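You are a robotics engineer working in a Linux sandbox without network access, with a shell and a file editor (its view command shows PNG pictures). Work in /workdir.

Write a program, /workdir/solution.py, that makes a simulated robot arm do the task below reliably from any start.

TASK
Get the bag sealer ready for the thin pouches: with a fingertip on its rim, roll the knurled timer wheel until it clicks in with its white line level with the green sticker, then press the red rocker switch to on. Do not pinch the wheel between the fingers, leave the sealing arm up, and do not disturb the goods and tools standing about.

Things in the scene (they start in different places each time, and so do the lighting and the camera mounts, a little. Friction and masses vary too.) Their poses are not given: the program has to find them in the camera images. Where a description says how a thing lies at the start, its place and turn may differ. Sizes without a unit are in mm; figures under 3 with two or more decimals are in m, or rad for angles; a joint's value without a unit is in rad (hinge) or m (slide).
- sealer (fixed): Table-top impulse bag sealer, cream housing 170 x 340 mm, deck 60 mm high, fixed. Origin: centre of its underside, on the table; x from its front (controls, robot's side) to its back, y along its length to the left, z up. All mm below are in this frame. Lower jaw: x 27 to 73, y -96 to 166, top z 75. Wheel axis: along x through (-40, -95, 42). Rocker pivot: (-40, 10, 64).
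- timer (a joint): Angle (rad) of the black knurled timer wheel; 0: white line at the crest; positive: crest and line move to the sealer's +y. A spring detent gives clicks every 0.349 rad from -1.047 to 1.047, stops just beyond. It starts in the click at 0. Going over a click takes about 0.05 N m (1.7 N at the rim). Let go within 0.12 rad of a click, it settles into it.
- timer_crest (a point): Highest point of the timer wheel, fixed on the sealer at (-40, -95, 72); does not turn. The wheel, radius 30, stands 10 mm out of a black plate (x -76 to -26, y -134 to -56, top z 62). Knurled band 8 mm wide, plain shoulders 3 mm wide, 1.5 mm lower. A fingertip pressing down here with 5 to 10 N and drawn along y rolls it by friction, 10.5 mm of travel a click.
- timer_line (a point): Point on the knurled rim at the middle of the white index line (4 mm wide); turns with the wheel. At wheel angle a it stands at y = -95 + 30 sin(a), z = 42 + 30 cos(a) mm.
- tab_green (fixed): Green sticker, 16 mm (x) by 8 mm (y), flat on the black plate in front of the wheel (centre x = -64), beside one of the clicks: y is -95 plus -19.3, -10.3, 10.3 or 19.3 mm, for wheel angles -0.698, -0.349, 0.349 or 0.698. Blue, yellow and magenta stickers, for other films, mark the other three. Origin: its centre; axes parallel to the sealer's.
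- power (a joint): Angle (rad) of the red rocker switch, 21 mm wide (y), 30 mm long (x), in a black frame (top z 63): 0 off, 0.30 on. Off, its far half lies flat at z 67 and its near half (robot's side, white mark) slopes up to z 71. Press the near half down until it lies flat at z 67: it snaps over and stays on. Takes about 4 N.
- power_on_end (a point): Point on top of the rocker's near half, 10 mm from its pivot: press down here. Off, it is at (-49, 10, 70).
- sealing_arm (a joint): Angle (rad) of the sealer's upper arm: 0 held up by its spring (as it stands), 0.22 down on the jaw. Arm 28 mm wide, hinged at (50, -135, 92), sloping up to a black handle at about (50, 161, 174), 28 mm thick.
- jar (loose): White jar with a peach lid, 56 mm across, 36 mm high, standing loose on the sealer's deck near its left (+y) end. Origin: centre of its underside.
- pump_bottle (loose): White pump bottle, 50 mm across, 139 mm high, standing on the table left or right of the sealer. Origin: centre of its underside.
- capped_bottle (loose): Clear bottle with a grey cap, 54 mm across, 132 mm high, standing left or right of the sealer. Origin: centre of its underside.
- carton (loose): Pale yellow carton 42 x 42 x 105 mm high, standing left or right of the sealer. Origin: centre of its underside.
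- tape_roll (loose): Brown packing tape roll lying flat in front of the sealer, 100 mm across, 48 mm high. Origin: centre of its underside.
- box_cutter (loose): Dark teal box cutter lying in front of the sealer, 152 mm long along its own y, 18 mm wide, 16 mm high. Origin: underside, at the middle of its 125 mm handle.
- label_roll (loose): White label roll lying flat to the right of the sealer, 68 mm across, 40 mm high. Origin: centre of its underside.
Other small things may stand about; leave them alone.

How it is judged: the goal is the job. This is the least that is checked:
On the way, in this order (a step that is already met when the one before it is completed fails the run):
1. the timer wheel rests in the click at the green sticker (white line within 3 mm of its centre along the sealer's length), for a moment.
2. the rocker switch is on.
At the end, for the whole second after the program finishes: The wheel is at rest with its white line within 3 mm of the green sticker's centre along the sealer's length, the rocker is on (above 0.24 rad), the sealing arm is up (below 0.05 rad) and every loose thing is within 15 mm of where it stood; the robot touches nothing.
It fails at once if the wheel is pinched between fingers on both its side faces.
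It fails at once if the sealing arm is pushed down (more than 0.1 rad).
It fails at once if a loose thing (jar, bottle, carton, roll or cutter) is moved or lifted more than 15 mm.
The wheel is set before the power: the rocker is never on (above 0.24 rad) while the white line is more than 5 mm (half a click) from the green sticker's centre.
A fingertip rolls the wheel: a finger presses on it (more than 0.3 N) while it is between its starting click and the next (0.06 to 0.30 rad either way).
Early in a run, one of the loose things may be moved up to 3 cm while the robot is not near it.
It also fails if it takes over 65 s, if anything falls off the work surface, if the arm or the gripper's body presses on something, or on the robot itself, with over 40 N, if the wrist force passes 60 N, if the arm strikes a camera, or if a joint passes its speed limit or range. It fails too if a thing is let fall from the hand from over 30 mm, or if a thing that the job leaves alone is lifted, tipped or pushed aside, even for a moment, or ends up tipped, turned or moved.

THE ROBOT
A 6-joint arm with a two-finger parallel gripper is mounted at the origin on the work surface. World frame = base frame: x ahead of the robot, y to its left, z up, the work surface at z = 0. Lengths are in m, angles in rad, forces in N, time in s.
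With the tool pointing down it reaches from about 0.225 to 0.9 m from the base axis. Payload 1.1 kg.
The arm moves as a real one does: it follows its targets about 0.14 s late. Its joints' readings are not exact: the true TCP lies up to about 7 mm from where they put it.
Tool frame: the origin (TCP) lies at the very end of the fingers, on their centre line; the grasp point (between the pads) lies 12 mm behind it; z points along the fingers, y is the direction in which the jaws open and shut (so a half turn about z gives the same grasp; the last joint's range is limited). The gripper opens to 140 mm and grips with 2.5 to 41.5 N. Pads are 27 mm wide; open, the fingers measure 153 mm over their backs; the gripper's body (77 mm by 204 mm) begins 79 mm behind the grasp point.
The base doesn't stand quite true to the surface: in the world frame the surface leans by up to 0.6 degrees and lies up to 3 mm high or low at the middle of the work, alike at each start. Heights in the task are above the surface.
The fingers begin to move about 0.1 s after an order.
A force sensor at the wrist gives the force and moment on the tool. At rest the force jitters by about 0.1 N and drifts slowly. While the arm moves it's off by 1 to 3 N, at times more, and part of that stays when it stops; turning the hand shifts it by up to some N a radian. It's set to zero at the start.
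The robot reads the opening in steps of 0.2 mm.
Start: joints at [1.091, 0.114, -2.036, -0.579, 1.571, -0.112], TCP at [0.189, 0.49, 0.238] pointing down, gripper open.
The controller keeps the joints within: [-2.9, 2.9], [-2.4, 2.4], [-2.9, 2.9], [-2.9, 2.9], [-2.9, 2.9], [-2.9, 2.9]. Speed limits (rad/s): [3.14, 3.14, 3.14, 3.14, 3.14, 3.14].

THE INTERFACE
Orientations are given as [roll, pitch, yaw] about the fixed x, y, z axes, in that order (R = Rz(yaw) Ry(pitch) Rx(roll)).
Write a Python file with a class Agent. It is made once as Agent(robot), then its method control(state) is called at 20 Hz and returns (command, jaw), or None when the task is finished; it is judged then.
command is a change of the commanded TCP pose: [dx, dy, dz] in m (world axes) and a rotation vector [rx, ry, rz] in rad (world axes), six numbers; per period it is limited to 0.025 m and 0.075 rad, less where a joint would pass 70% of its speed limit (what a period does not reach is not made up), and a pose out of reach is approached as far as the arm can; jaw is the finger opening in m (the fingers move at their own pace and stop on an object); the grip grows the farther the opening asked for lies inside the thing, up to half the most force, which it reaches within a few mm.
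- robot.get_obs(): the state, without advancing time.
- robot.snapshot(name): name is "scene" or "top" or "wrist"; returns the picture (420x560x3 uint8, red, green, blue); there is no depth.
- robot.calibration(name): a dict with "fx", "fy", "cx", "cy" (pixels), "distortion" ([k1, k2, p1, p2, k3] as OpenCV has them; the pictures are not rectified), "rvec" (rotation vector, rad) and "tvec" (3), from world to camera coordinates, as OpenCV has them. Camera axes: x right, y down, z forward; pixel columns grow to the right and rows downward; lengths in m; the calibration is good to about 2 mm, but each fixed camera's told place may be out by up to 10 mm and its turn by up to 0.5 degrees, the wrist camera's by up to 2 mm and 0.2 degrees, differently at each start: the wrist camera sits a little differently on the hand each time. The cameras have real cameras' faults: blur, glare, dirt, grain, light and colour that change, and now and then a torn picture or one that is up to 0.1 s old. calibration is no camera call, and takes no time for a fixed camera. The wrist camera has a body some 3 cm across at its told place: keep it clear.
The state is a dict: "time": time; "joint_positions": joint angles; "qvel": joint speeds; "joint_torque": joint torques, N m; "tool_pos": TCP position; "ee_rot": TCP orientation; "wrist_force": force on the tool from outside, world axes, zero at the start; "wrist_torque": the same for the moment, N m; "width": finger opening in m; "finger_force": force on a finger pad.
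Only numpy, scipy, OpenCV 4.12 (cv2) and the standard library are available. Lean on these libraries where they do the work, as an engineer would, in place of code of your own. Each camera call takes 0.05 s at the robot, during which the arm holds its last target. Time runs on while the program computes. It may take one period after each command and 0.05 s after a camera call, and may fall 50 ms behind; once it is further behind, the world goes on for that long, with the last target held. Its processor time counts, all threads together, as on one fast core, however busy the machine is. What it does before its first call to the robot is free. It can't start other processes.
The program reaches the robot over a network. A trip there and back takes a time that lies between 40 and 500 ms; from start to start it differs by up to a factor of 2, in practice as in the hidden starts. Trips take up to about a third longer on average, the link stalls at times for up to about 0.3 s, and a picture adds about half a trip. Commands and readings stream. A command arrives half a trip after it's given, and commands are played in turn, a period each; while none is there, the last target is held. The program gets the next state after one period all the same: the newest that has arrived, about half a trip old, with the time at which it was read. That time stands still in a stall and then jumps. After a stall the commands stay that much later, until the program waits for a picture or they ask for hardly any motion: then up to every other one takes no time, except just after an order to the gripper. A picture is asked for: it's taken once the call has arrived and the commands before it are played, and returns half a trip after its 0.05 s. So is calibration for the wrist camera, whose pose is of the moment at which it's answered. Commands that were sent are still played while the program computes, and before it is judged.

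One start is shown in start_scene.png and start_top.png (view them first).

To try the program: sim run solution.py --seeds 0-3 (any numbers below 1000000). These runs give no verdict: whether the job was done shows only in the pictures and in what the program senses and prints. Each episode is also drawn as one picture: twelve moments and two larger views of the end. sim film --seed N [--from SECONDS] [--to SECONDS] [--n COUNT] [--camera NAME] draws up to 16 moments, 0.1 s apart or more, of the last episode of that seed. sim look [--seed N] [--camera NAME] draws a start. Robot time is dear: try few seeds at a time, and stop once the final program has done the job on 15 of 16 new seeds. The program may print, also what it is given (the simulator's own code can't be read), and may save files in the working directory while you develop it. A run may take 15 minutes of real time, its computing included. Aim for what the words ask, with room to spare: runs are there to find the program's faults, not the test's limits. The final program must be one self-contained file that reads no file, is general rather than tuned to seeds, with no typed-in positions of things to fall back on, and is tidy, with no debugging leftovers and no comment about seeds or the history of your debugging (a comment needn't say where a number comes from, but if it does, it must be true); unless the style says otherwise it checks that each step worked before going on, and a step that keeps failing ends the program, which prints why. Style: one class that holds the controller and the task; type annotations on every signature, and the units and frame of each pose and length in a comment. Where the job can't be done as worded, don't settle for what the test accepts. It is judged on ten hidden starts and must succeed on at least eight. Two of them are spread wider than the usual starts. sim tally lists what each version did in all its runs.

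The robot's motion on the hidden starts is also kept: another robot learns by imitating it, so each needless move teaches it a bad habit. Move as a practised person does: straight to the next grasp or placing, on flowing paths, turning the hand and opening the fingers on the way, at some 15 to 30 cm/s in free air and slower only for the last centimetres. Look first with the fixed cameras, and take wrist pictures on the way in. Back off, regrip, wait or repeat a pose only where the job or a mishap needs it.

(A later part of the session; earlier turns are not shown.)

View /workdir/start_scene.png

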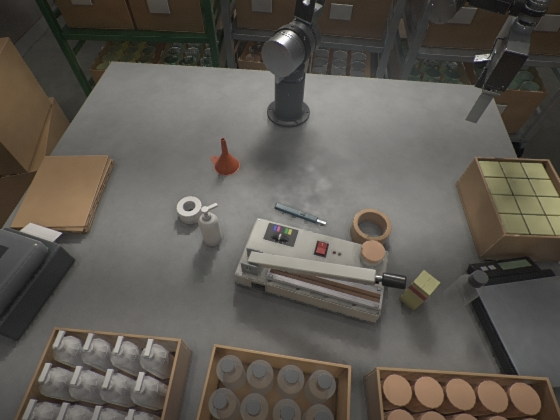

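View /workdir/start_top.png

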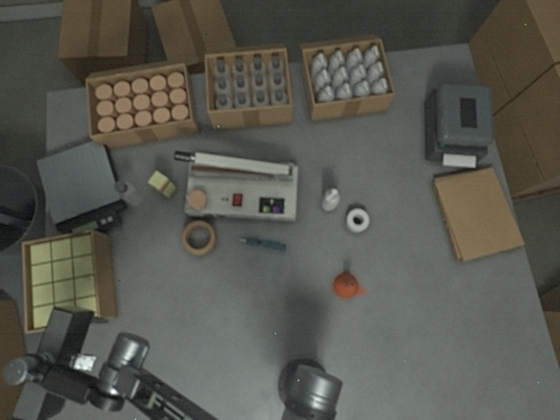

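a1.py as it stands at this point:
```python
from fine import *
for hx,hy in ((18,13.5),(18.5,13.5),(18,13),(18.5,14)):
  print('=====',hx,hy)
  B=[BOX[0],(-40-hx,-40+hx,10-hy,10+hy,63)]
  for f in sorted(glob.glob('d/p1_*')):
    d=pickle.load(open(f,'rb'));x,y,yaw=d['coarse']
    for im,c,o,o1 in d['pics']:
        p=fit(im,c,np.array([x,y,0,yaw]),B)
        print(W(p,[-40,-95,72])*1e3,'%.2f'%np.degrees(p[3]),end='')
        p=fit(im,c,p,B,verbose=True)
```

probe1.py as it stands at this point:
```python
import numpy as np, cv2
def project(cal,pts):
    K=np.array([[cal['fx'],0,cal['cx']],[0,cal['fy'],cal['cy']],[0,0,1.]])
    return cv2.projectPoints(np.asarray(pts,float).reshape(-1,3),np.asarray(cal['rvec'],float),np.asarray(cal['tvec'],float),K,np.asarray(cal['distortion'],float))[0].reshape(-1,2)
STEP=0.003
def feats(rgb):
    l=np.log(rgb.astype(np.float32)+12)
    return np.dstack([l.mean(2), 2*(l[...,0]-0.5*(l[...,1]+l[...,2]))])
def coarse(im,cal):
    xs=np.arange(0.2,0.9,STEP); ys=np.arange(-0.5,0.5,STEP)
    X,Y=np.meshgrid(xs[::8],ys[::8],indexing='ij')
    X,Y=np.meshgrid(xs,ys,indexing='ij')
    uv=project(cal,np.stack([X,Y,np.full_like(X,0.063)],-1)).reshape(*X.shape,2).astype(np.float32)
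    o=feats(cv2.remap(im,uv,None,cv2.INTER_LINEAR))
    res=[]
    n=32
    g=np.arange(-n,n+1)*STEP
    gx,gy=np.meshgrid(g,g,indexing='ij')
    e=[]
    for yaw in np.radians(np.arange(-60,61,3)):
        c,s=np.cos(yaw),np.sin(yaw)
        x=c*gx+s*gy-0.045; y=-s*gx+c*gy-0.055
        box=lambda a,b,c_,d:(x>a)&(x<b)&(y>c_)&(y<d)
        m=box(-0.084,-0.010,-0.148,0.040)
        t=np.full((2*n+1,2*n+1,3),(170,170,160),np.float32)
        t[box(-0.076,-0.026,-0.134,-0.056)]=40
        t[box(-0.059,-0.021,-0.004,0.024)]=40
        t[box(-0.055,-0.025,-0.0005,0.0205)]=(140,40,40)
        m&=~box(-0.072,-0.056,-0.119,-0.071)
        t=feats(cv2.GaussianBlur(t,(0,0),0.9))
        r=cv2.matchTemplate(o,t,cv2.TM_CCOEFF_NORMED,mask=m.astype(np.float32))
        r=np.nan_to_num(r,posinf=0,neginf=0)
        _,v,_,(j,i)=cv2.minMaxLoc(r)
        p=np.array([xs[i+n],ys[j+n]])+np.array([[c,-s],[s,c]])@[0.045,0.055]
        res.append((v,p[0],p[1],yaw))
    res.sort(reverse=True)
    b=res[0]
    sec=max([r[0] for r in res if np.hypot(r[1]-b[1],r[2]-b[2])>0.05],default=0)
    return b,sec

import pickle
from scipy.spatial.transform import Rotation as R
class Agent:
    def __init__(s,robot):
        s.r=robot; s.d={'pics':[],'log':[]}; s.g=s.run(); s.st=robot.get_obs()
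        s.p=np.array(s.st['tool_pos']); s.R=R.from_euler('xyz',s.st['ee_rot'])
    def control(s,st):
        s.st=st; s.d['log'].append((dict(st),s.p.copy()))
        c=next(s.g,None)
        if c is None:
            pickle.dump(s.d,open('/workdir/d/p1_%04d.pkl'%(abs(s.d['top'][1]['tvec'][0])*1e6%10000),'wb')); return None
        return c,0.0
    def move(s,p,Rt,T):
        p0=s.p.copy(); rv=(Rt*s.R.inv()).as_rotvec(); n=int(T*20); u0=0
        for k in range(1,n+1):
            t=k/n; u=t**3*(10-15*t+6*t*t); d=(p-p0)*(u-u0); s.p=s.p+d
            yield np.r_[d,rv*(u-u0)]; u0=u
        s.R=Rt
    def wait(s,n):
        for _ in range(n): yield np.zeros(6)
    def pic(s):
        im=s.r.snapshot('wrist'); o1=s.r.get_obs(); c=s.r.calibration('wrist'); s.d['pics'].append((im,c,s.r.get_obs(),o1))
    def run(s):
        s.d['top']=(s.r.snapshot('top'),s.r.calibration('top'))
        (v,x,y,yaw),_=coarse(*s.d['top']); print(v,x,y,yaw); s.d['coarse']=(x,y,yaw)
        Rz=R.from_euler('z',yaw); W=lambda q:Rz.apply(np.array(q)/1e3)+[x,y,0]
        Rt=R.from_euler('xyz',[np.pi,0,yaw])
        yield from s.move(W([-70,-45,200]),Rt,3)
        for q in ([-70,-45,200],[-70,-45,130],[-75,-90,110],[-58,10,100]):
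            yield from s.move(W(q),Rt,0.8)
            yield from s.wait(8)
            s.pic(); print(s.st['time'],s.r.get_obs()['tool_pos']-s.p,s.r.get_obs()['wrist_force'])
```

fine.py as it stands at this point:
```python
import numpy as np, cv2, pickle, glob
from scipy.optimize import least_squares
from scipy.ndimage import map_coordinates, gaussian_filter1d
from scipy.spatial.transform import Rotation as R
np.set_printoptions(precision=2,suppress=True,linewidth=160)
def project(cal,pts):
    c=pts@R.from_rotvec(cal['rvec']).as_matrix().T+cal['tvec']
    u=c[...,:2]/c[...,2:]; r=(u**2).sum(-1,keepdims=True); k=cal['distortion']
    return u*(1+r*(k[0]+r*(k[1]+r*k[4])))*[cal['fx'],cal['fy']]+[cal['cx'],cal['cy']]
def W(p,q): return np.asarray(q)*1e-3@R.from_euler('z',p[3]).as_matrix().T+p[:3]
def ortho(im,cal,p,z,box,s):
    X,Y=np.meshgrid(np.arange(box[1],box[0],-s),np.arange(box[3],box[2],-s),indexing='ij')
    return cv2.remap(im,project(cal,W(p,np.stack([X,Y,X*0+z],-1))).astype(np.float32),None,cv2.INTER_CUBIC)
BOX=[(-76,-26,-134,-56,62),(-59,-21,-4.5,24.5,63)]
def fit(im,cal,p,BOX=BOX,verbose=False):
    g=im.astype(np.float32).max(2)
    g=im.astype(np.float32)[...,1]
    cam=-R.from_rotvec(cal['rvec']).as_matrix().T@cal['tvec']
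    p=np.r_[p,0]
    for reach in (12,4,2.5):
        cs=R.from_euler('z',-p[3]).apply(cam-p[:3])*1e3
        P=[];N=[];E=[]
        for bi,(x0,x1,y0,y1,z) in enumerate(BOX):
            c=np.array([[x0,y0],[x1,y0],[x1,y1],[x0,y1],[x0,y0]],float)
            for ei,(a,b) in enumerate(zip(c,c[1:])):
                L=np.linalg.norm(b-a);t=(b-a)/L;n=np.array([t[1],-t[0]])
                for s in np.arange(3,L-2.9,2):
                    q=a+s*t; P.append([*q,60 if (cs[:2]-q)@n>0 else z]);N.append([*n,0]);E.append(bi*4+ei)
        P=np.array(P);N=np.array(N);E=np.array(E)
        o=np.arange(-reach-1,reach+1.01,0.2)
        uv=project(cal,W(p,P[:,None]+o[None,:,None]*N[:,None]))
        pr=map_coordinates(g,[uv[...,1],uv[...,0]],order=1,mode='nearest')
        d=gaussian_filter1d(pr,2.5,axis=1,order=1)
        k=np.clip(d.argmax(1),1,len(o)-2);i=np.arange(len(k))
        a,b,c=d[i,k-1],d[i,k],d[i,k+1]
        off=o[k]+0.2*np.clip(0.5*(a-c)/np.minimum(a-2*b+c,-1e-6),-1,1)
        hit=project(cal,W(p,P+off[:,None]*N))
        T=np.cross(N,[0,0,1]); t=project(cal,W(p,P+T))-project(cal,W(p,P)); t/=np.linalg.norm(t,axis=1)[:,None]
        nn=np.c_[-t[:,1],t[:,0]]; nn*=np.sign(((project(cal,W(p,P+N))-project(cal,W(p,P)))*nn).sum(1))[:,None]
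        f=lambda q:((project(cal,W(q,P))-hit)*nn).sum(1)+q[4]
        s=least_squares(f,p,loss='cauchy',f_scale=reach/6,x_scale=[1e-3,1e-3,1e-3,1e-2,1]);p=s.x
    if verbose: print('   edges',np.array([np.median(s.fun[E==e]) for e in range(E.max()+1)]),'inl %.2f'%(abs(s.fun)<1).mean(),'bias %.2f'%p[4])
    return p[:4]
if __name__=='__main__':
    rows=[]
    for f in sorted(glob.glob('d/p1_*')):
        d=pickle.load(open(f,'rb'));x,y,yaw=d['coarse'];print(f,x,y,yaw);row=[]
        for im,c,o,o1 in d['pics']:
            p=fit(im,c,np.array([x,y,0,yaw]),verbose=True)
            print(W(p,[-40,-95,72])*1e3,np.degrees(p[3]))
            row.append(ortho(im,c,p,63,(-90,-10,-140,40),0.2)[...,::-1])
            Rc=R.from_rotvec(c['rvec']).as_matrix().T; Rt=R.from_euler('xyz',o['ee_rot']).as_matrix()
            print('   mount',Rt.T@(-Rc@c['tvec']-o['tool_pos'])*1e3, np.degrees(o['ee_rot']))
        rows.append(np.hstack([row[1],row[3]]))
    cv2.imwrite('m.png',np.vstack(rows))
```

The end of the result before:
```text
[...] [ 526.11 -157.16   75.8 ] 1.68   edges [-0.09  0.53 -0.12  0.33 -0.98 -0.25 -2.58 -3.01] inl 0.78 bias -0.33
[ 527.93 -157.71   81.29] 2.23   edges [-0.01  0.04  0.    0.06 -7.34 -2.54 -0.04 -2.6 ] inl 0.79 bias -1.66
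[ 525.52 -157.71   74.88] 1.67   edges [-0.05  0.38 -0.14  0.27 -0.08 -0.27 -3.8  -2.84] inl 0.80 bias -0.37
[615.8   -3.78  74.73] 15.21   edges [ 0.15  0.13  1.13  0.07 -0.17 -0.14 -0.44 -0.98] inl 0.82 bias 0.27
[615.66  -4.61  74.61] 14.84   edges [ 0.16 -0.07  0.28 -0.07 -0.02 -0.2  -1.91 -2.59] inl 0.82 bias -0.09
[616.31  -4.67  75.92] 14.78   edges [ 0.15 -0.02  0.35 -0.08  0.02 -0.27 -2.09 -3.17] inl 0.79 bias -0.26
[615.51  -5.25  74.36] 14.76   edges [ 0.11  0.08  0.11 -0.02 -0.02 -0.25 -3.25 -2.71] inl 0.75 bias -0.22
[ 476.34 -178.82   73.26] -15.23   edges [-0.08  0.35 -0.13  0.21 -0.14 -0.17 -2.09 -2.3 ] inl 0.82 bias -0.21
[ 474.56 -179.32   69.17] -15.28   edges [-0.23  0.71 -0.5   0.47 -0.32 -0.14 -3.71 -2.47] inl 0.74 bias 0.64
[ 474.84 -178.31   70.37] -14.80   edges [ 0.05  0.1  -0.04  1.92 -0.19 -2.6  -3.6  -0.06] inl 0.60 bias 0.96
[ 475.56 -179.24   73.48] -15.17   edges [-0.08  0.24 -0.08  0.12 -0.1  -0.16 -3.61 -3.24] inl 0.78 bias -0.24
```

```bash
cd /workdir; sed -i 's/((18,13.5),(18.5,13.5),(18,13),(18.5,14))/((19,15),(19.5,15),(19.5,15.5),(20,15))/' a1.py; python3 a1.py
```

```text
===== 19 15
[ 526.63 -156.58   77.26] 1.95   edges [-0.06  0.25 -0.07  0.17 -0.04 -0.23 -0.02 -1.21] inl 0.93 bias -0.57
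[ 526.53 -156.94   77.42] 1.90   edges [-0.08  0.38 -0.07  0.23 -0.67 -0.23 -0.07 -1.97] inl 0.89 bias -0.71
[ 527.14 -157.4    78.52] 2.53   edges [-0.19  0.15 -0.12  0.24 -3.11 -2.55 -0.04 -0.31] inl 0.86 bias -0.90
[ 526.11 -156.97   76.64] 1.90   edges [ 0.03  0.32  0.05  0.19 -0.24 -0.2  -0.62 -1.75] inl 0.94 bias -0.81
[615.82  -4.13  74.63] 15.34   edges [ 0.34 -0.21  0.44 -0.15  1.25 -0.15  0.06 -0.31] inl 0.88 bias 0.03
[615.83  -4.39  75.97] 14.97   edges [ 0.12 -0.4   0.16 -0.16  0.35 -0.13  0.27 -1.69] inl 0.90 bias -0.52
[616.48  -4.72  77.21] 14.90   edges [ 0.09 -0.55  0.16 -0.14  0.31 -0.18  0.2  -2.25] inl 0.89 bias -0.79
[615.8   -4.39  76.05] 14.98   edges [ 0.2  -0.2   0.3  -0.03  0.   -0.14 -0.1  -1.46] inl 0.84 bias -0.61
[ 476.91 -178.66   75.52] -15.02   edges [-0.04  0.28 -0.05  0.14 -0.17 -0.17 -0.06 -1.53] inl 0.91 bias -0.53
[ 476.81 -178.8    75.84] -15.04   edges [-0.07  0.27 -0.1   0.13 -3.97 -0.15  0.   -2.11] inl 0.87 bias -0.72
[ 475.49 -178.59   72.14] -14.87   edges [ 0.01  0.13 -0.03  1.54 -0.28 -1.41 -2.64 -0.09] inl 0.59 bias 0.47
[ 476.47 -178.62   75.32] -14.95   edges [ 0.07  0.16  0.05  0.05 -0.37 -0.1  -0.47 -2.2 ] inl 0.89 bias -0.69
===== 19.5 15
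[ 526.59 -156.55   77.22] 2.15   edges [-0.08  0.21 -0.09  0.16 -0.06 -0.14  0.01 -0.22] inl 0.99 bias -0.60
[ 526.47 -156.9    77.25] 2.18   edges [-0.09  0.41 -0.07  0.23 -0.69 -0.26 -0.1  -0.5 ] inl 0.96 bias -0.69
[ 527.21 -157.46   78.7 ] 2.31   edges [-0.17  0.22 -0.11  0.21 -3.17 -0.97 -0.03 -0.26] inl 0.87 bias -0.97
[ 526.09 -156.93   76.66] 2.08   edges [-0.06  0.33 -0.01  0.17 -0.43 -0.04 -0.62 -0.48] inl 0.99 bias -0.89
[615.86  -4.03  76.32] 15.27   edges [ 0.18 -0.83  0.1  -0.19  0.25  0.05  0.26 -0.02] inl 0.93 bias -0.47
[615.77  -4.37  75.92] 15.21   edges [ 0.11 -0.46  0.11 -0.14  0.29 -0.07  0.3  -0.22] inl 0.97 bias -0.52
[616.41  -4.69  77.12] 15.15   edges [ 0.12 -0.41  0.12 -0.08  0.26 -0.22  0.23 -0.63] inl 0.95 bias -0.77
[615.75  -4.39  76.01] 15.16   edges [ 0.2  -0.36  0.21 -0.02 -0.05  0.04 -0.13 -0.09] inl 0.92 bias -0.64
[ 476.86 -178.61   75.38] -14.76   edges [-0.05  0.26 -0.08  0.19 -0.18 -0.17 -0.06 -0.38] inl 0.97 bias -0.53
[ 476.74 -178.74   75.7 ] -14.80   edges [-0.09  0.28 -0.12  0.17 -3.97 -0.19 -0.01 -0.74] inl 0.94 bias -0.71
[ 477.27 -179.28   76.7 ] -14.89   edges [-0.02  0.18 -0.14  1.34 -0.38 -0.02 -2.7  -0.05] inl 0.67 bias 0.35
[ 476.41 -178.58   75.26] -14.72   edges [ 0.02  0.21  0.01  0.13 -0.29 -0.04 -0.45 -0.77] inl 0.94 bias -0.70
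===== 19.5 15.5
[ 526.67 -156.54   77.62] 2.15   edges [-0.11  0.13 -0.17  0.09  0.32 -0.25  0.67 -0.34] inl 1.00 bias -0.71
[ 526.26 -157.     76.51] 2.16   edges [-0.19  0.33 -0.22  0.21  0.66 -0.26  0.12 -0.5 ] inl 0.96 bias -0.62
[ 526.94 -157.39   77.76] 2.30   edges [-0.26  0.26 -0.21  0.22 -1.49 -0.95  0.05 -0.16] inl 0.86 bias -0.77
[ 526.15 -156.87   76.89] 2.04   edges [-0.15  0.12 -0.18  0.05  0.14 -0.1   0.24 -0.63] inl 0.98 bias -1.08
[616.09  -3.79  77.78] 15.31   edges [ 0.26 -0.79  0.2  -0.22  0.19  0.01  1.46 -0.03] inl 0.84 bias -0.61
[616.    -4.11  77.09] 15.25   edges [ 0.06 -0.29  0.06 -0.07  2.52  0.06  0.07 -0.05] inl 0.88 bias -0.11
[616.09  -4.67  75.45] 15.20   edges [ 0.11 -0.09  0.11 -0.04  2.71 -0.17  0.04 -0.21] inl 0.84 bias -0.26
[615.73  -4.22  76.46] 15.11   edges [ 0.1  -0.76  0.04 -0.04  0.21 -0.09  0.89 -0.28] inl 0.90 bias -0.93
[ 476.72 -178.65   74.92] -14.79   edges [-0.12  0.17 -0.2   0.13  0.59 -0.24  0.26 -0.48] inl 0.97 bias -0.56
[ 476.32 -178.82   74.42] -14.78   edges [-0.16  0.36 -0.19  0.2  -2.29 -0.2   0.03 -0.55] inl 0.91 bias -0.46
[ 476.93 -179.14   75.59] -14.91   edges [-0.15  0.3  -0.21  0.37 -2.76 -0.22 -0.02 -1.  ] inl 0.82 bias -0.69
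[ 476.51 -178.52   75.5 ] -14.77   edges [-0.09 -0.01 -0.12  0.01  0.2  -0.07  0.42 -1.06] inl 0.92 bias -0.90
===== 20 15
[ 526.6  -156.56   77.31] 2.14   edges [-0.14  0.13 -0.19  0.08 -0.21  0.42 -0.05  0.27] inl 1.00 bias -0.69
[ 526.5  -156.87   77.51] 2.22   edges [-0.21  0.16 -0.23  0.14 -0.97  0.2  -0.06  0.24] inl 0.96 bias -0.89
[ 527.26 -157.51   78.88] 2.20   edges [-0.18  0.17 -0.21  0.15 -3.34  0.18 -0.09  0.05] inl 0.90 bias -1.09
[ 526.33 -156.6    77.46] 2.21   edges [-0.14  0.11 -0.09  0.06 -1.38  0.2  -0.13  0.54] inl 0.89 bias -1.20
[615.77  -4.07  76.43] 15.12   edges [ 0.05 -1.09  0.   -0.13  0.12  0.78  0.16  0.24] inl 0.84 bias -0.59
[615.73  -4.39  76.02] 15.11   edges [ 0.02 -0.69 -0.01 -0.15  0.14  0.76  0.21  0.24] inl 0.95 bias -0.66
[616.32  -4.73  77.21] 15.15   edges [-0.02 -0.79 -0.05 -0.06  0.04  0.28  0.1   0.2 ] inl 0.92 bias -0.95
[615.74  -4.4   76.06] 14.99   edges [ 0.14 -0.41  0.17 -0.04 -0.11  1.39 -0.2   0.16] inl 0.85 bias -0.72
[ 476.87 -178.6    75.49] -14.74   edges [-0.13  0.15 -0.18  0.12 -0.33  0.27 -0.12  0.16] inl 0.98 bias -0.63
[ 476.76 -178.72   75.82] -14.70   edges [-0.19  0.14 -0.25  0.09 -4.15  0.17 -0.02  0.13] inl 0.94 bias -0.84
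[ 477.28 -179.22   76.69] -14.73   edges [-0.21  0.2  -0.16  0.2  -4.65 -0.01 -0.09 -0.01] inl 0.88 bias -1.02
[ 476.41 -178.53   75.29] -14.59   edges [-0.09  0.12 -0.04  0.07 -0.53  0.28 -0.43  0.26] inl 0.94 bias -0.79
```

```bash
cd /workdir; sed -i 's/(-59,-21,-4.5,24.5,63)/(-59.5,-20.5,-5,25,63)/' fine.py; python3 - <<'E'
s=open('probe1.py').read().split("        yield from s.move(W([-70,-45,200])")[0].replace('p1_','p2_')
f=open('fine.py').read().split("if __name__")[0].replace('def W(','def WW(').replace('(W(','(WW(').replace(',W(',',WW(')
s=s.replace("import pickle\n",f)
s+='''        yield from s.move(W([-70,-45,200]),Rt,2.5)
        yield from s.move(W([-70,-45,130]),Rt,0.8)
        yield from s.wait(8); s.pic()
        p=fit(*s.d['pics'][0][:2],np.array([x,y,0,yaw])); s.d['pose']=p
        off=s.r.get_obs()['tool_pos']-s.p; print(p,off)
        W=lambda q:WW(p,q)-off
        Rt=R.from_euler('xyz',[np.pi,0,p[3]])
        yield from s.move(W([-40,-95-10.5,90]),Rt,1)
        yield from s.move(W([-40,-95-10.5,77]),Rt,.6)
        yield from s.wait(10)
        def push(F,v,lim):
            f0=s.st['wrist_force'][2]; z0=s.p[2]
            while s.st['wrist_force'][2]-f0<F and z0-s.p[2]<lim:
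                s.p=s.p+[0,0,-v/20]; yield np.array([0,0,-v/20,0,0,0])
        yield from push(5,0.002,0.012)
        yield from s.wait(15)
        a=s.p.copy(); ey=W([0,1000,0])-W([0,0,0])
        for k in range(42):
            d=ey*0.0005; s.p=s.p+d; yield np.r_[d,0,0,0]
        yield from s.wait(15); s.pic()
        yield from s.move(s.p+[0,0,.02],Rt,0.6)
        yield from s.move(W([-59,10,90]),Rt,1)
        yield from s.wait(8); s.pic()
        yield from s.move(W([-58,10,77]),Rt,.6)
        yield from s.wait(10)
        yield from push(10,0.004,0.018)
        yield from s.wait(10)
        yield from s.move(W([-59,10,90]),Rt,.6)
        yield from s.wait(8); s.pic()
        yield from s.move(W([-70,10,110]),Rt,.6)
        yield from s.wait(8); s.pic()
'''
open('probe2.py','w').write(s)
E
sim run probe2.py --seeds 4
cat > show.py <<'E'
import sys
from fine import *
d=pickle.load(open(sys.argv[1],'rb'));p=d['pose'];Ri=R.from_euler('z',-p[3])
for st,c in d['log']:
    q=Ri.apply(st['tool_pos']-p[:3])*1e3
    if q[2]<79: print('%.2f'%st['time'],Ri.apply(c-p[:3])*1e3,q,Ri.apply(st['wrist_force']),'%.1f'%st['finger_force'])
P=[x[0][...,::-1] for x in d['pics']]; P+=[P[0]*0]*(6-len(P))
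cv2.imwrite('m.png',np.vstack([np.hstack(P[:3]),np.hstack(P[3:6])]))
E
python3 show.py d/p2_*
```

View /workdir/m.png

```text
seed 4: ran (24.36 s, 0.72 s of it while the program computed)
  peaks (forces smoothed over 0.04 s; joint_speed as a share of its limit): {'wrist_N': 24.57, 'joint_speed': 0.3}
  printed:
    0.9115744233131409 0.6192316147023698 0.10177277747551267 0.2617993877991494
    [0.63 0.1  0.   0.27] [0. 0. 0.]
seed 4 drawn, picture: /workdir/pics/film_6_4.png
1 run
7.05 [ -40.63 -105.96   75.51] [ -39.88 -105.28   78.45] [0.14 0.48 0.15] 0.0
7.10 [ -40.63 -105.96   75.51] [ -40.03 -105.21   77.34] [-0.23  0.14 -0.18] 0.0
7.15 [ -40.63 -105.96   75.51] [ -40.08 -105.2    76.78] [ 0.16  0.03 -0.01] 0.0
7.20 [ -40.63 -105.96   75.51] [ -40.03 -105.22   76.64] [0.11 0.28 0.08] 0.0
7.25 [ -40.63 -105.96   75.51] [ -39.97 -105.31   76.69] [0.16 0.36 0.08] 0.0
7.30 [ -40.63 -105.96   75.51] [ -39.96 -105.4    76.71] [0.46 0.17 0.18] 0.0
7.35 [ -40.63 -105.96   75.51] [ -39.96 -105.45   76.72] [0.18 0.29 0.12] 0.0
7.41 [ -40.63 -105.96   75.41] [ -39.96 -105.48   76.73] [ 0.2   0.34 -0.01] 0.0
7.45 [ -40.63 -105.96   75.31] [ -39.96 -105.49   76.73] [-0.    0.27  0.09] 0.0
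7.49 [ -40.63 -105.96   75.21] [ -40.   -105.47   76.7 ] [0.17 0.33 0.02] 0.0
7.55 [ -40.63 -105.96   75.11] [ -40.07 -105.44   76.64] [0.17 0.36 0.14] 0.0
7.60 [ -40.63 -105.96   75.01] [ -40.11 -105.43   76.61] [0.35 0.37 0.08] 0.0
7.65 [ -40.63 -105.96   74.91] [ -40.12 -105.43   76.61] [0.26 0.36 0.01] 0.0
7.70 [ -40.63 -105.96   74.81] [ -40.12 -105.42   76.6 ] [0.32 0.37 0.03] 0.0
7.76 [ -40.63 -105.96   74.71] [ -40.1  -105.43   76.62] [ 0.44  0.15 -0.2 ] 0.0
7.80 [ -40.63 -105.96   74.61] [ -40.05 -105.45   76.63] [0.4  0.46 0.14] 0.0
7.84 [ -40.63 -105.96   74.51] [ -40.03 -105.46   76.56] [0.32 0.36 0.07] 0.0
7.89 [ -40.63 -105.96   74.41] [ -40.03 -105.46   76.43] [ 0.45  0.52 -0.17] 0.0
7.96 [ -40.63 -105.96   74.31] [ -40.02 -105.46   76.26] [0.03 0.73 0.05] 0.0
8.00 [ -40.63 -105.96   74.21] [ -40.04 -105.46   76.14] [0.11 0.66 0.04] 0.0
8.06 [ -40.63 -105.96   74.11] [ -40.12 -105.42   75.93] [ 0.37  0.34 -0.06] 0.0
8.10 [ -40.63 -105.96   74.01] [ -40.15 -105.41   75.81] [ 0.11  0.26 -0.08] 0.0
8.16 [ -40.63 -105.96   73.91] [ -40.16 -105.41   75.67] [ 0.34  0.24 -0.1 ] 0.0
8.20 [ -40.63 -105.96   73.81] [ -40.15 -105.41   75.59] [ 0.23  0.26 -0.12] 0.0
8.25 [ -40.63 -105.96   73.71] [ -40.14 -105.41   75.5 ] [0.34 0.4  0.11] 0.0
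8.29 [ -40.63 -105.96   73.61] [ -40.13 -105.42   75.42] [0.11 0.46 0.03] 0.0
8.35 [ -40.63 -105.96   73.51] [ -40.13 -105.42   75.3 ] [ 0.06  0.55 -0.13] 0.0
8.41 [ -40.63 -105.96   73.41] [ -40.12 -105.42   75.19] [-0.06  0.53  0.06] 0.0
8.45 [ -40.63 -105.96   73.31] [ -40.12 -105.42   75.1 ] [ 0.15  0.6  -0.01] 0.0
8.51 [ -40.63 -105.96   73.21] [ -40.12 -105.42   74.99] [ 0.22  0.64 -0.12] 0.0
8.55 [ -40.63 -105.96   73.11] [ -40.12 -105.42   74.91] [ 0.1   0.48 -0.1 ] 0.0
8.61 [ -40.63 -105.96   73.01] [ -40.11 -105.43   74.8 ] [0.14 0.42 0.22] 0.1
8.66 [ -40.63 -105.96   72.91] [ -40.08 -105.44   74.75] [-0.18  0.54  0.93] 0.4
8.70 [ -40.63 -105.96   72.81] [ -40.06 -105.44   74.72] [-0.42  0.75  1.  ] 0.6
8.74 [ -40.63 -105.96   72.71] [ -40.05 -105.45   74.7 ] [-0.76  0.67  1.41] 0.8
8.81 [ -40.63 -105.96   72.61] [ -40.02 -105.47   74.66] [-1.48  0.71  2.44] 1.2
8.86 [ -40.63 -105.96   72.51] [ -40.   -105.48   74.63] [-1.77  0.74  3.03] 1.5
8.90 [ -40.63 -105.96   72.41] [ -39.98 -105.49   74.6 ] [-2.06  1.08  3.74] 1.8
8.95 [ -40.63 -105.96   72.31] [ -39.95 -105.51   74.58] [-2.55  1.13  4.73] 2.2
8.99 [ -40.63 -105.96   72.21] [ -39.94 -105.52   74.54] [-3.14  1.24  5.25] 2.5
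9.05 [ -40.63 -105.96   72.21] [ -39.91 -105.54   74.51] [-4.02  1.57  6.43] 3.0
9.07 [ -40.63 -105.96   72.21] [ -39.9  -105.55   74.5 ] [-3.98  1.08  6.45] 3.2
9.15 [ -40.63 -105.96   72.21] [ -39.88 -105.58   74.47] [-4.39  1.67  7.34] 3.5
9.18 [ -40.63 -105.96   72.21] [ -39.87 -105.59   74.46] [-4.77  1.58  7.64] 3.7
9.24 [ -40.63 -105.96   72.21] [ -39.85 -105.62   74.44] [-4.78  1.57  8.18] 4.0
9.30 [ -40.63 -105.96   72.21] [ -39.84 -105.68   74.42] [-5.31  1.35  8.59] 4.1
9.35 [ -40.63 -105.96   72.21] [ -39.83 -105.71   74.41] [-5.78  1.4   8.92] 4.2
9.39 [ -40.63 -105.96   72.21] [ -39.83 -105.73   74.41] [-5.49  1.04  8.9 ] 4.2
9.46 [ -40.63 -105.96   72.21] [ -39.83 -105.73   74.41] [-5.79  1.21  8.84] 4.2
9.50 [ -40.63 -105.96   72.21] [ -39.83 -105.73   74.41] [-5.56  1.2   8.78] 4.2
9.53 [ -40.63 -105.96   72.21] [ -39.83 -105.72   74.41] [-5.52  1.35  8.98] 4.2
9.61 [ -40.63 -105.96   72.21] [ -39.83 -105.72   74.41] [-5.65  1.19  8.62] 4.2
9.64 [ -40.63 -105.96   72.21] [ -39.83 -105.73   74.41] [-5.73  1.3   8.92] 4.2
9.68 [ -40.63 -105.96   72.21] [ -39.83 -105.73   74.41] [-5.55  1.47  8.85] 4.2
9.75 [ -40.63 -105.96   72.21] [ -39.82 -105.73   74.41] [-5.56  1.46  8.91] 4.2
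9.79 [ -40.63 -105.46   72.21] [ -39.83 -105.73   74.41] [-5.55  1.23  8.88] 4.2
9.85 [ -40.63 -104.96   72.21] [ -39.83 -105.73   74.41] [-5.72  1.15  8.67] 4.2
9.90 [ -40.63 -104.46   72.21] [ -39.82 -105.73   74.41] [-5.85  1.19  8.6 ] 4.2
9.94 [ -40.63 -103.96   72.21] [ -39.83 -105.73   74.41] [-5.67  1.44  8.85] 4.2
9.98 [ -40.63 -103.46   72.21] [ -39.83 -105.73   74.41] [-5.56  0.95  8.8 ] 4.2
10.04 [ -40.63 -102.96   72.21] [ -39.83 -105.72   74.41] [-5.7   1.38  8.86] 4.2
10.11 [ -40.63 -102.46   72.21] [ -39.83 -105.72   74.4 ] [-5.24  1.21  8.83] 4.3
10.15 [ -40.63 -101.96   72.21] [ -39.84 -105.72   74.4 ] [-5.56  1.23  9.07] 4.4
10.20 [ -40.63 -101.46   72.21] [ -39.85 -105.72   74.39] [-5.2   1.36  9.44] 4.6
10.24 [ -40.63 -100.96   72.21] [ -39.85 -105.7    74.39] [-5.16  1.09  9.5 ] 4.7
10.30 [ -40.63 -100.46   72.21] [ -39.86 -105.64   74.39] [-5.47  0.11  9.82] 4.9
10.36 [-40.63 -99.96  72.21] [ -39.84 -105.53   74.39] [-5.59 -0.58 10.19] 5.3
10.41 [-40.63 -99.46  72.21] [ -39.83 -105.38   74.4 ] [-6.44 -0.87 10.8 ] 5.6
10.46 [-40.63 -98.96  72.21] [ -39.85 -105.26   74.44] [-5.88 -1.87 10.3 ] 5.3
10.48 [-40.63 -98.46  72.21] [ -39.86 -105.22   74.45] [-5.6  -2.39 10.04] 5.1
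10.55 [-40.63 -97.96  72.21] [ -39.88 -105.08   74.49] [-5.23 -3.37  9.72] 4.9
10.60 [-40.63 -97.46  72.21] [ -39.88 -104.89   74.51] [-5.21 -3.79  9.51] 5.0
10.63 [-40.63 -96.96  72.21] [ -39.87 -104.66   74.54] [-5.89 -3.52  9.87] 5.2
10.70 [-40.63 -96.46  72.21] [ -39.87 -104.07   74.6 ] [-5.77 -3.16 10.69] 5.4
10.75 [-40.63 -95.96  72.21] [ -39.87 -103.54   74.65] [-6.19 -2.99 10.75] 5.6
10.79 [-40.63 -95.46  72.21] [ -39.86 -103.07   74.69] [-6.48 -2.7  11.25] 5.8
10.85 [-40.63 -94.96  72.21] [ -39.86 -102.39   74.74] [-6.75 -1.67 11.88] 6.0
10.91 [-40.63 -94.46  72.21] [ -39.86 -101.67   74.78] [-7.25 -1.51 12.61] 6.3
10.96 [-40.63 -93.96  72.21] [ -39.86 -101.     74.8 ] [-7.26 -1.2  13.33] 6.5
10.99 [-40.63 -93.46  72.21] [ -39.86 -100.55   74.81] [-7.36 -0.3  13.36] 6.6
11.03 [-40.63 -92.96  72.21] [ -39.85 -100.07   74.81] [-7.72 -0.24 13.78] 6.7
11.11 [-40.63 -92.46  72.21] [-39.85 -98.84  74.79] [-8.16  0.23 13.83] 6.9
11.16 [-40.63 -91.96  72.21] [-39.84 -98.06  74.75] [-8.29  0.69 14.34] 7.0
11.20 [-40.63 -91.46  72.21] [-39.84 -97.39  74.7 ] [-8.11  1.22 13.68] 7.0
11.24 [-40.63 -90.96  72.21] [-39.84 -96.7   74.64] [-8.5   1.86 13.89] 6.9
11.30 [-40.63 -90.46  72.21] [-39.83 -95.76  74.55] [-8.13  2.2  13.87] 7.0
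11.35 [-40.63 -89.96  72.21] [-39.82 -95.17  74.53] [-8.22  1.75 13.3 ] 6.8
11.41 [-40.63 -89.46  72.21] [-39.83 -94.93  74.55] [-7.34  0.13 12.35] 6.1
11.46 [-40.63 -88.96  72.21] [-39.84 -94.85  74.56] [-6.82 -0.89 12.01] 5.9
11.50 [-40.63 -88.46  72.21] [-39.84 -94.77  74.57] [-6.28 -1.69 11.44] 5.7
11.55 [-40.63 -87.96  72.21] [-39.85 -94.63  74.57] [-6.22 -2.   11.12] 5.5
11.61 [-40.63 -87.46  72.21] [-39.8  -94.27  74.58] [-6.08 -2.25 10.75] 5.3
11.66 [-40.63 -86.96  72.21] [-39.79 -93.93  74.58] [-5.36 -2.22 10.55] 5.3
11.68 [-40.63 -86.46  72.21] [-39.78 -93.75  74.59] [-5.62 -2.49 10.51] 5.3
11.76 [-40.63 -85.96  72.21] [-39.76 -93.13  74.62] [-5.8  -2.25 10.76] 5.5
11.81 [-40.63 -85.46  72.21] [-39.75 -92.65  74.65] [-5.9  -2.28 11.7 ] 5.7
11.83 [-40.63 -84.96  72.21] [-39.75 -92.38  74.67] [-6.54 -2.26 11.48] 5.8
11.90 [-40.63 -84.96  72.21] [-39.76 -91.62  74.7 ] [-6.98 -1.91 12.07] 6.0
11.96 [-40.63 -84.96  72.21] [-39.76 -90.91  74.73] [-6.84 -1.27 12.92] 6.2
12.00 [-40.63 -84.96  72.21] [-39.76 -90.4   74.74] [-6.75 -1.22 12.71] 6.2
12.05 [-40.63 -84.96  72.21] [-39.76 -89.71  74.74] [-7.36 -0.68 13.01] 6.4
12.09 [-40.63 -84.96  72.21] [-39.75 -89.11  74.72] [-7.2  -0.01 13.42] 6.5
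12.14 [-40.63 -84.96  72.21] [-39.76 -88.38  74.7 ] [-7.41  0.12 13.19] 6.6
12.18 [-40.63 -84.96  72.21] [-39.75 -87.83  74.67] [-7.36  0.94 13.63] 6.6
12.25 [-40.63 -84.96  72.21] [-39.75 -87.25  74.62] [-7.06  1.78 12.99] 6.7
12.30 [-40.63 -84.96  72.21] [-39.75 -87.02  74.6 ] [-7.82  1.43 13.32] 6.7
12.35 [-40.63 -84.96  72.21] [-39.75 -86.88  74.58] [-7.35  1.63 13.62] 6.8
12.39 [-40.63 -84.96  72.21] [-39.74 -86.82  74.58] [-7.67  1.6  13.62] 6.8
12.45 [-40.63 -84.96  72.21] [-39.74 -86.77  74.57] [-7.7   1.64 13.5 ] 6.8
12.50 [-40.63 -84.96  72.21] [-39.74 -86.75  74.57] [-7.66  1.77 13.72] 6.8
12.55 [-40.63 -84.96  72.21] [-39.74 -86.74  74.57] [-7.46  1.66 13.47] 6.8
12.61 [-40.63 -84.96  72.21] [-39.74 -86.73  74.57] [-7.66  1.71 13.53] 6.8
13.22 [-40.63 -84.96  72.31] [-39.74 -86.72  74.57] [-7.65  1.8  13.59] 6.8
13.27 [-40.63 -84.96  72.92] [-39.74 -86.72  74.57] [-7.9   1.83 13.87] 6.8
13.30 [-40.63 -84.96  74.28] [-39.74 -86.72  74.57] [-7.72  1.82 13.79] 6.8
13.36 [-40.63 -84.96  76.4 ] [-39.74 -86.72  74.57] [-7.72  1.69 13.45] 6.8
13.38 [-40.63 -84.96  79.14] [-39.74 -86.72  74.57] [-7.86  2.1  13.62] 6.8
13.45 [-40.63 -84.96  82.21] [-39.74 -86.72  74.57] [-7.56  1.7  13.75] 6.8
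13.52 [-40.63 -84.96  85.27] [-39.76 -86.71  74.6 ] [-7.1   1.46 12.07] 6.0
13.57 [-40.63 -84.96  88.01] [-39.82 -86.6   74.68] [-5.13  1.34  8.06] 4.1
13.61 [-40.63 -84.96  90.14] [-39.99 -86.26  74.8 ] [-1.41  1.13  2.8 ] 1.6
13.67 [-40.63 -84.96  91.5 ] [-40.66 -85.69  75.19] [-0.08  0.76  0.11] 0.0
13.70 [-40.63 -84.96  92.1 ] [-41.17 -85.4   75.86] [-0.04  0.9  -0.45] 0.0
13.76 [-40.63 -84.96  92.21] [-41.76 -84.95  78.19] [-0.93 -0.05 -0.66] 0.0
16.54 [-58.63   9.54  75.51] [-58.48  10.14  78.42] [-0.15 -0.42 -0.06] 0.0
16.57 [-58.63   9.54  75.51] [-58.48  10.15  77.6 ] [ 0.09 -0.78 -0.41] 0.0
16.64 [-58.63   9.54  75.51] [-58.41  10.15  76.69] [ 0.35 -0.31 -0.08] 0.0
16.68 [-58.63   9.54  75.51] [-58.35  10.14  76.54] [-0.08 -0.04  0.04] 0.0
16.71 [-58.63   9.54  75.51] [-58.28  10.13  76.52] [0.21 0.34 0.13] 0.0
16.77 [-58.63   9.54  75.51] [-58.18  10.12  76.58] [0.53 0.23 0.06] 0.0
16.83 [-58.63   9.54  75.51] [-58.14  10.12  76.6 ] [0.11 0.17 0.07] 0.0
16.88 [-58.63   9.54  75.31] [-58.13  10.12  76.61] [-0.09  0.53  0.17] 0.0
16.93 [-58.63   9.54  75.11] [-58.13  10.12  76.61] [0.13 0.29 0.25] 0.0
16.98 [-58.63   9.54  74.91] [-58.13  10.11  76.61] [0.1  0.24 0.03] 0.0
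17.04 [-58.63   9.54  74.71] [-58.13  10.11  76.61] [-0.11  0.46  0.15] 0.0
17.07 [-58.63   9.54  74.51] [-58.13  10.11  76.61] [-0.1   0.25  0.23] 0.0
17.13 [-58.63   9.54  74.31] [-58.13  10.11  76.61] [0.02 0.13 0.12] 0.0
17.18 [-58.63   9.54  74.11] [-58.13  10.11  76.61] [-0.12  0.36  0.1 ] 0.0
17.23 [-58.63   9.54  73.91] [-58.03  10.09  76.62] [0.06 0.25 0.26] 0.0
17.29 [-58.63   9.54  73.71] [-57.98  10.08  76.48] [-0.02  0.3   0.33] 0.0
17.34 [-58.63   9.54  73.51] [-57.95  10.08  76.28] [0.02 0.51 0.14] 0.0
17.38 [-58.63   9.54  73.31] [-57.93  10.07  76.1 ] [-0.05  0.46  0.34] 0.0
17.43 [-58.63   9.54  73.11] [-57.96  10.08  75.85] [-0.15  0.3  -0.07] 0.0
17.48 [-58.63   9.54  72.91] [-58.03  10.09  75.58] [0.21 0.18 0.12] 0.0
17.52 [-58.63   9.54  72.71] [-58.08  10.1   75.36] [ 0.03  0.64 -0.06] 0.0
17.57 [-58.63   9.54  72.51] [-58.1   10.11  75.14] [0.49 0.53 0.3 ] 0.0
17.63 [-58.63   9.54  72.31] [-58.11  10.11  74.89] [0.15 0.01 0.05] 0.0
17.68 [-58.63   9.54  72.11] [-58.1   10.11  74.69] [0.38 0.42 0.21] 0.0
17.72 [-58.63   9.54  71.91] [-58.11  10.11  74.56] [0.34 0.49 0.31] 0.0
17.78 [-58.63   9.54  71.71] [-58.1   10.11  74.29] [0.25 0.3  0.1 ] 0.0
17.84 [-58.63   9.54  71.51] [-58.11  10.11  74.06] [-0.14  0.31  0.17] 0.0
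17.88 [-58.63   9.54  71.31] [-58.11  10.11  73.89] [0.06 0.58 0.01] 0.0
17.93 [-58.63   9.54  71.11] [-58.1   10.11  73.69] [0.05 0.57 0.33] 0.1
17.98 [-58.63   9.54  70.91] [-58.04  10.09  73.57] [-0.52  0.43  1.43] 0.7
18.03 [-58.63   9.54  70.71] [-58.02  10.09  73.48] [-1.51  0.93  2.88] 1.4
18.08 [-58.63   9.54  70.51] [-57.99  10.08  73.42] [-2.24  0.86  4.16] 2.0
18.13 [-58.63   9.54  70.31] [-57.98  10.07  73.35] [-3.26  0.94  5.03] 2.4
18.18 [-58.63   9.54  70.11] [-58.05  10.07  73.19] [-3.56  0.71  5.4 ] 2.6
18.24 [-58.63   9.54  69.91] [-58.31  10.08  72.7 ] [-3.56  0.34  4.13] 2.1
18.29 [-58.63   9.54  69.71] [-58.52  10.09  72.22] [-3.43  0.41  2.65] 1.6
18.32 [-58.63   9.54  69.51] [-58.51  10.1   71.97] [-2.05  0.38  2.06] 1.0
18.39 [-58.63   9.54  69.31] [-58.4   10.08  71.55] [-0.91  0.06  0.95] 0.5
18.43 [-58.63   9.54  69.11] [-58.38  10.08  71.3 ] [-0.51  0.41  0.54] 0.2
18.48 [-58.63   9.54  68.91] [-58.34  10.08  71.06] [ 0.24  0.37 -0.19] 0.0
18.53 [-58.63   9.54  68.71] [-58.3   10.07  70.87] [ 0.31 -0.02  0.21] 0.0
18.58 [-58.63   9.54  68.51] [-58.25  10.06  70.74] [0.01 0.24 0.13] 0.0
18.64 [-58.63   9.54  68.31] [-58.18  10.05  70.61] [ 0.12  0.22 -0.01] 0.0
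18.68 [-58.63   9.54  68.11] [-58.13  10.05  70.52] [-0.12  0.38  0.02] 0.0
18.73 [-58.63   9.54  67.91] [-58.07  10.05  70.41] [0.06 0.27 0.03] 0.0
18.79 [-58.63   9.54  67.71] [-58.    10.05  70.26] [-0.21  0.45  0.08] 0.0
18.83 [-58.63   9.54  67.51] [-57.96  10.05  70.14] [0.08 0.23 0.2 ] 0.0
18.86 [-58.63   9.54  67.31] [-57.93  10.05  70.06] [-0.24  0.26  0.19] 0.0
18.94 [-58.63   9.54  67.11] [-57.85  10.03  69.81] [-0.03  0.06  0.32] 0.0
18.98 [-58.63   9.54  66.91] [-57.88  10.04  69.63] [-0.    0.02  0.14] 0.0
19.04 [-58.63   9.54  66.71] [-57.86  10.04  69.48] [-1.8   0.6   3.32] 1.6
19.09 [-58.63   9.54  66.51] [-57.85  10.04  69.46] [-2.81  0.7   4.29] 2.1
19.12 [-58.63   9.54  66.31] [-57.85  10.04  69.45] [-3.48  0.86  4.79] 2.4
19.18 [-58.63   9.54  66.11] [-57.83  10.04  69.4 ] [-5.03  1.3   7.57] 3.8
19.23 [-58.63   9.54  65.91] [-57.82  10.03  69.38] [-5.89  1.49  9.14] 4.5
19.29 [-58.63   9.54  65.71] [-57.81  10.03  69.35] [-6.97  1.22 10.46] 5.3
19.32 [-58.63   9.54  65.71] [-57.8   10.03  69.33] [-8.11  1.33 12.07] 5.9
19.38 [-58.63   9.54  65.71] [-57.79  10.03  69.3 ] [-9.33  1.64 13.64] 6.8
19.43 [-58.63   9.54  65.71] [-57.78  10.02  69.28] [-10.05   1.81  14.99] 7.6
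19.48 [-58.63   9.54  65.71] [-57.78  10.02  69.26] [-11.47   1.95  16.6 ] 8.3
19.53 [-58.63   9.54  65.71] [-57.76  10.02  69.23] [-12.5    2.18  18.02] 9.0
19.58 [-58.63   9.54  65.71] [-57.75  10.03  69.2 ] [-13.75   1.7   19.46] 9.9
19.62 [-58.63   9.54  65.71] [-57.75  10.03  69.2 ] [-13.85   1.9   20.28] 10.1
19.66 [-58.63   9.54  65.71] [-57.75  10.03  69.2 ] [-14.18   2.09  20.23] 10.1
19.71 [-58.63   9.54  65.71] [-57.75  10.03  69.19] [-14.14   2.19  20.23] 10.1
19.78 [-58.63   9.54  65.71] [-57.75  10.03  69.19] [-14.16   2.11  20.22] 10.1
19.83 [-58.63   9.54  65.82] [-57.75  10.03  69.2 ] [-14.22   1.9   20.35] 10.1
19.88 [-58.66   9.54  66.52] [-57.75  10.03  69.2 ] [-14.13   1.87  20.27] 10.1
19.93 [-58.73   9.54  68.07] [-57.75  10.02  69.2 ] [-14.29   2.08  20.18] 10.1
19.96 [-58.84   9.54  70.49] [-57.75  10.03  69.2 ] [-14.26   2.06  20.15] 10.1
20.04 [-58.97   9.54  73.61] [-57.75  10.03  69.19] [-13.99   1.98  20.09] 10.1
20.09 [-59.13   9.54  77.11] [-57.75  10.03  69.2 ] [-14.36   1.96  20.15] 10.1
20.12 [-59.28   9.54  80.6 ] [-57.75  10.03  69.2 ] [-14.23   2.14  19.96] 10.1
20.18 [-59.42   9.54  83.72] [-57.75  10.03  69.2 ] [-14.17   1.99  20.36] 10.1
20.23 [-59.52   9.54  86.15] [-57.79  10.04  69.29] [-9.11  1.38 13.73] 6.8
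20.28 [-59.59   9.54  87.7 ] [-58.    10.1   69.53] [ 0.88 -0.1   1.11] 0.1
20.33 [-59.62   9.54  88.39] [-59.04  10.34  69.88] [-0.21  0.35 -0.01] 0.0
20.39 [-59.63   9.54  88.51] [-59.93  10.54  71.89] [ 0.43  0.11 -0.38] 0.0
20.43 [-59.63   9.54  88.51] [-59.99  10.55  73.94] [ 0.35 -0.6  -0.61] 0.0
20.48 [-59.63   9.54  88.51] [-59.69  10.49  77.7 ] [-0.59  0.65  0.29] 0.0
```

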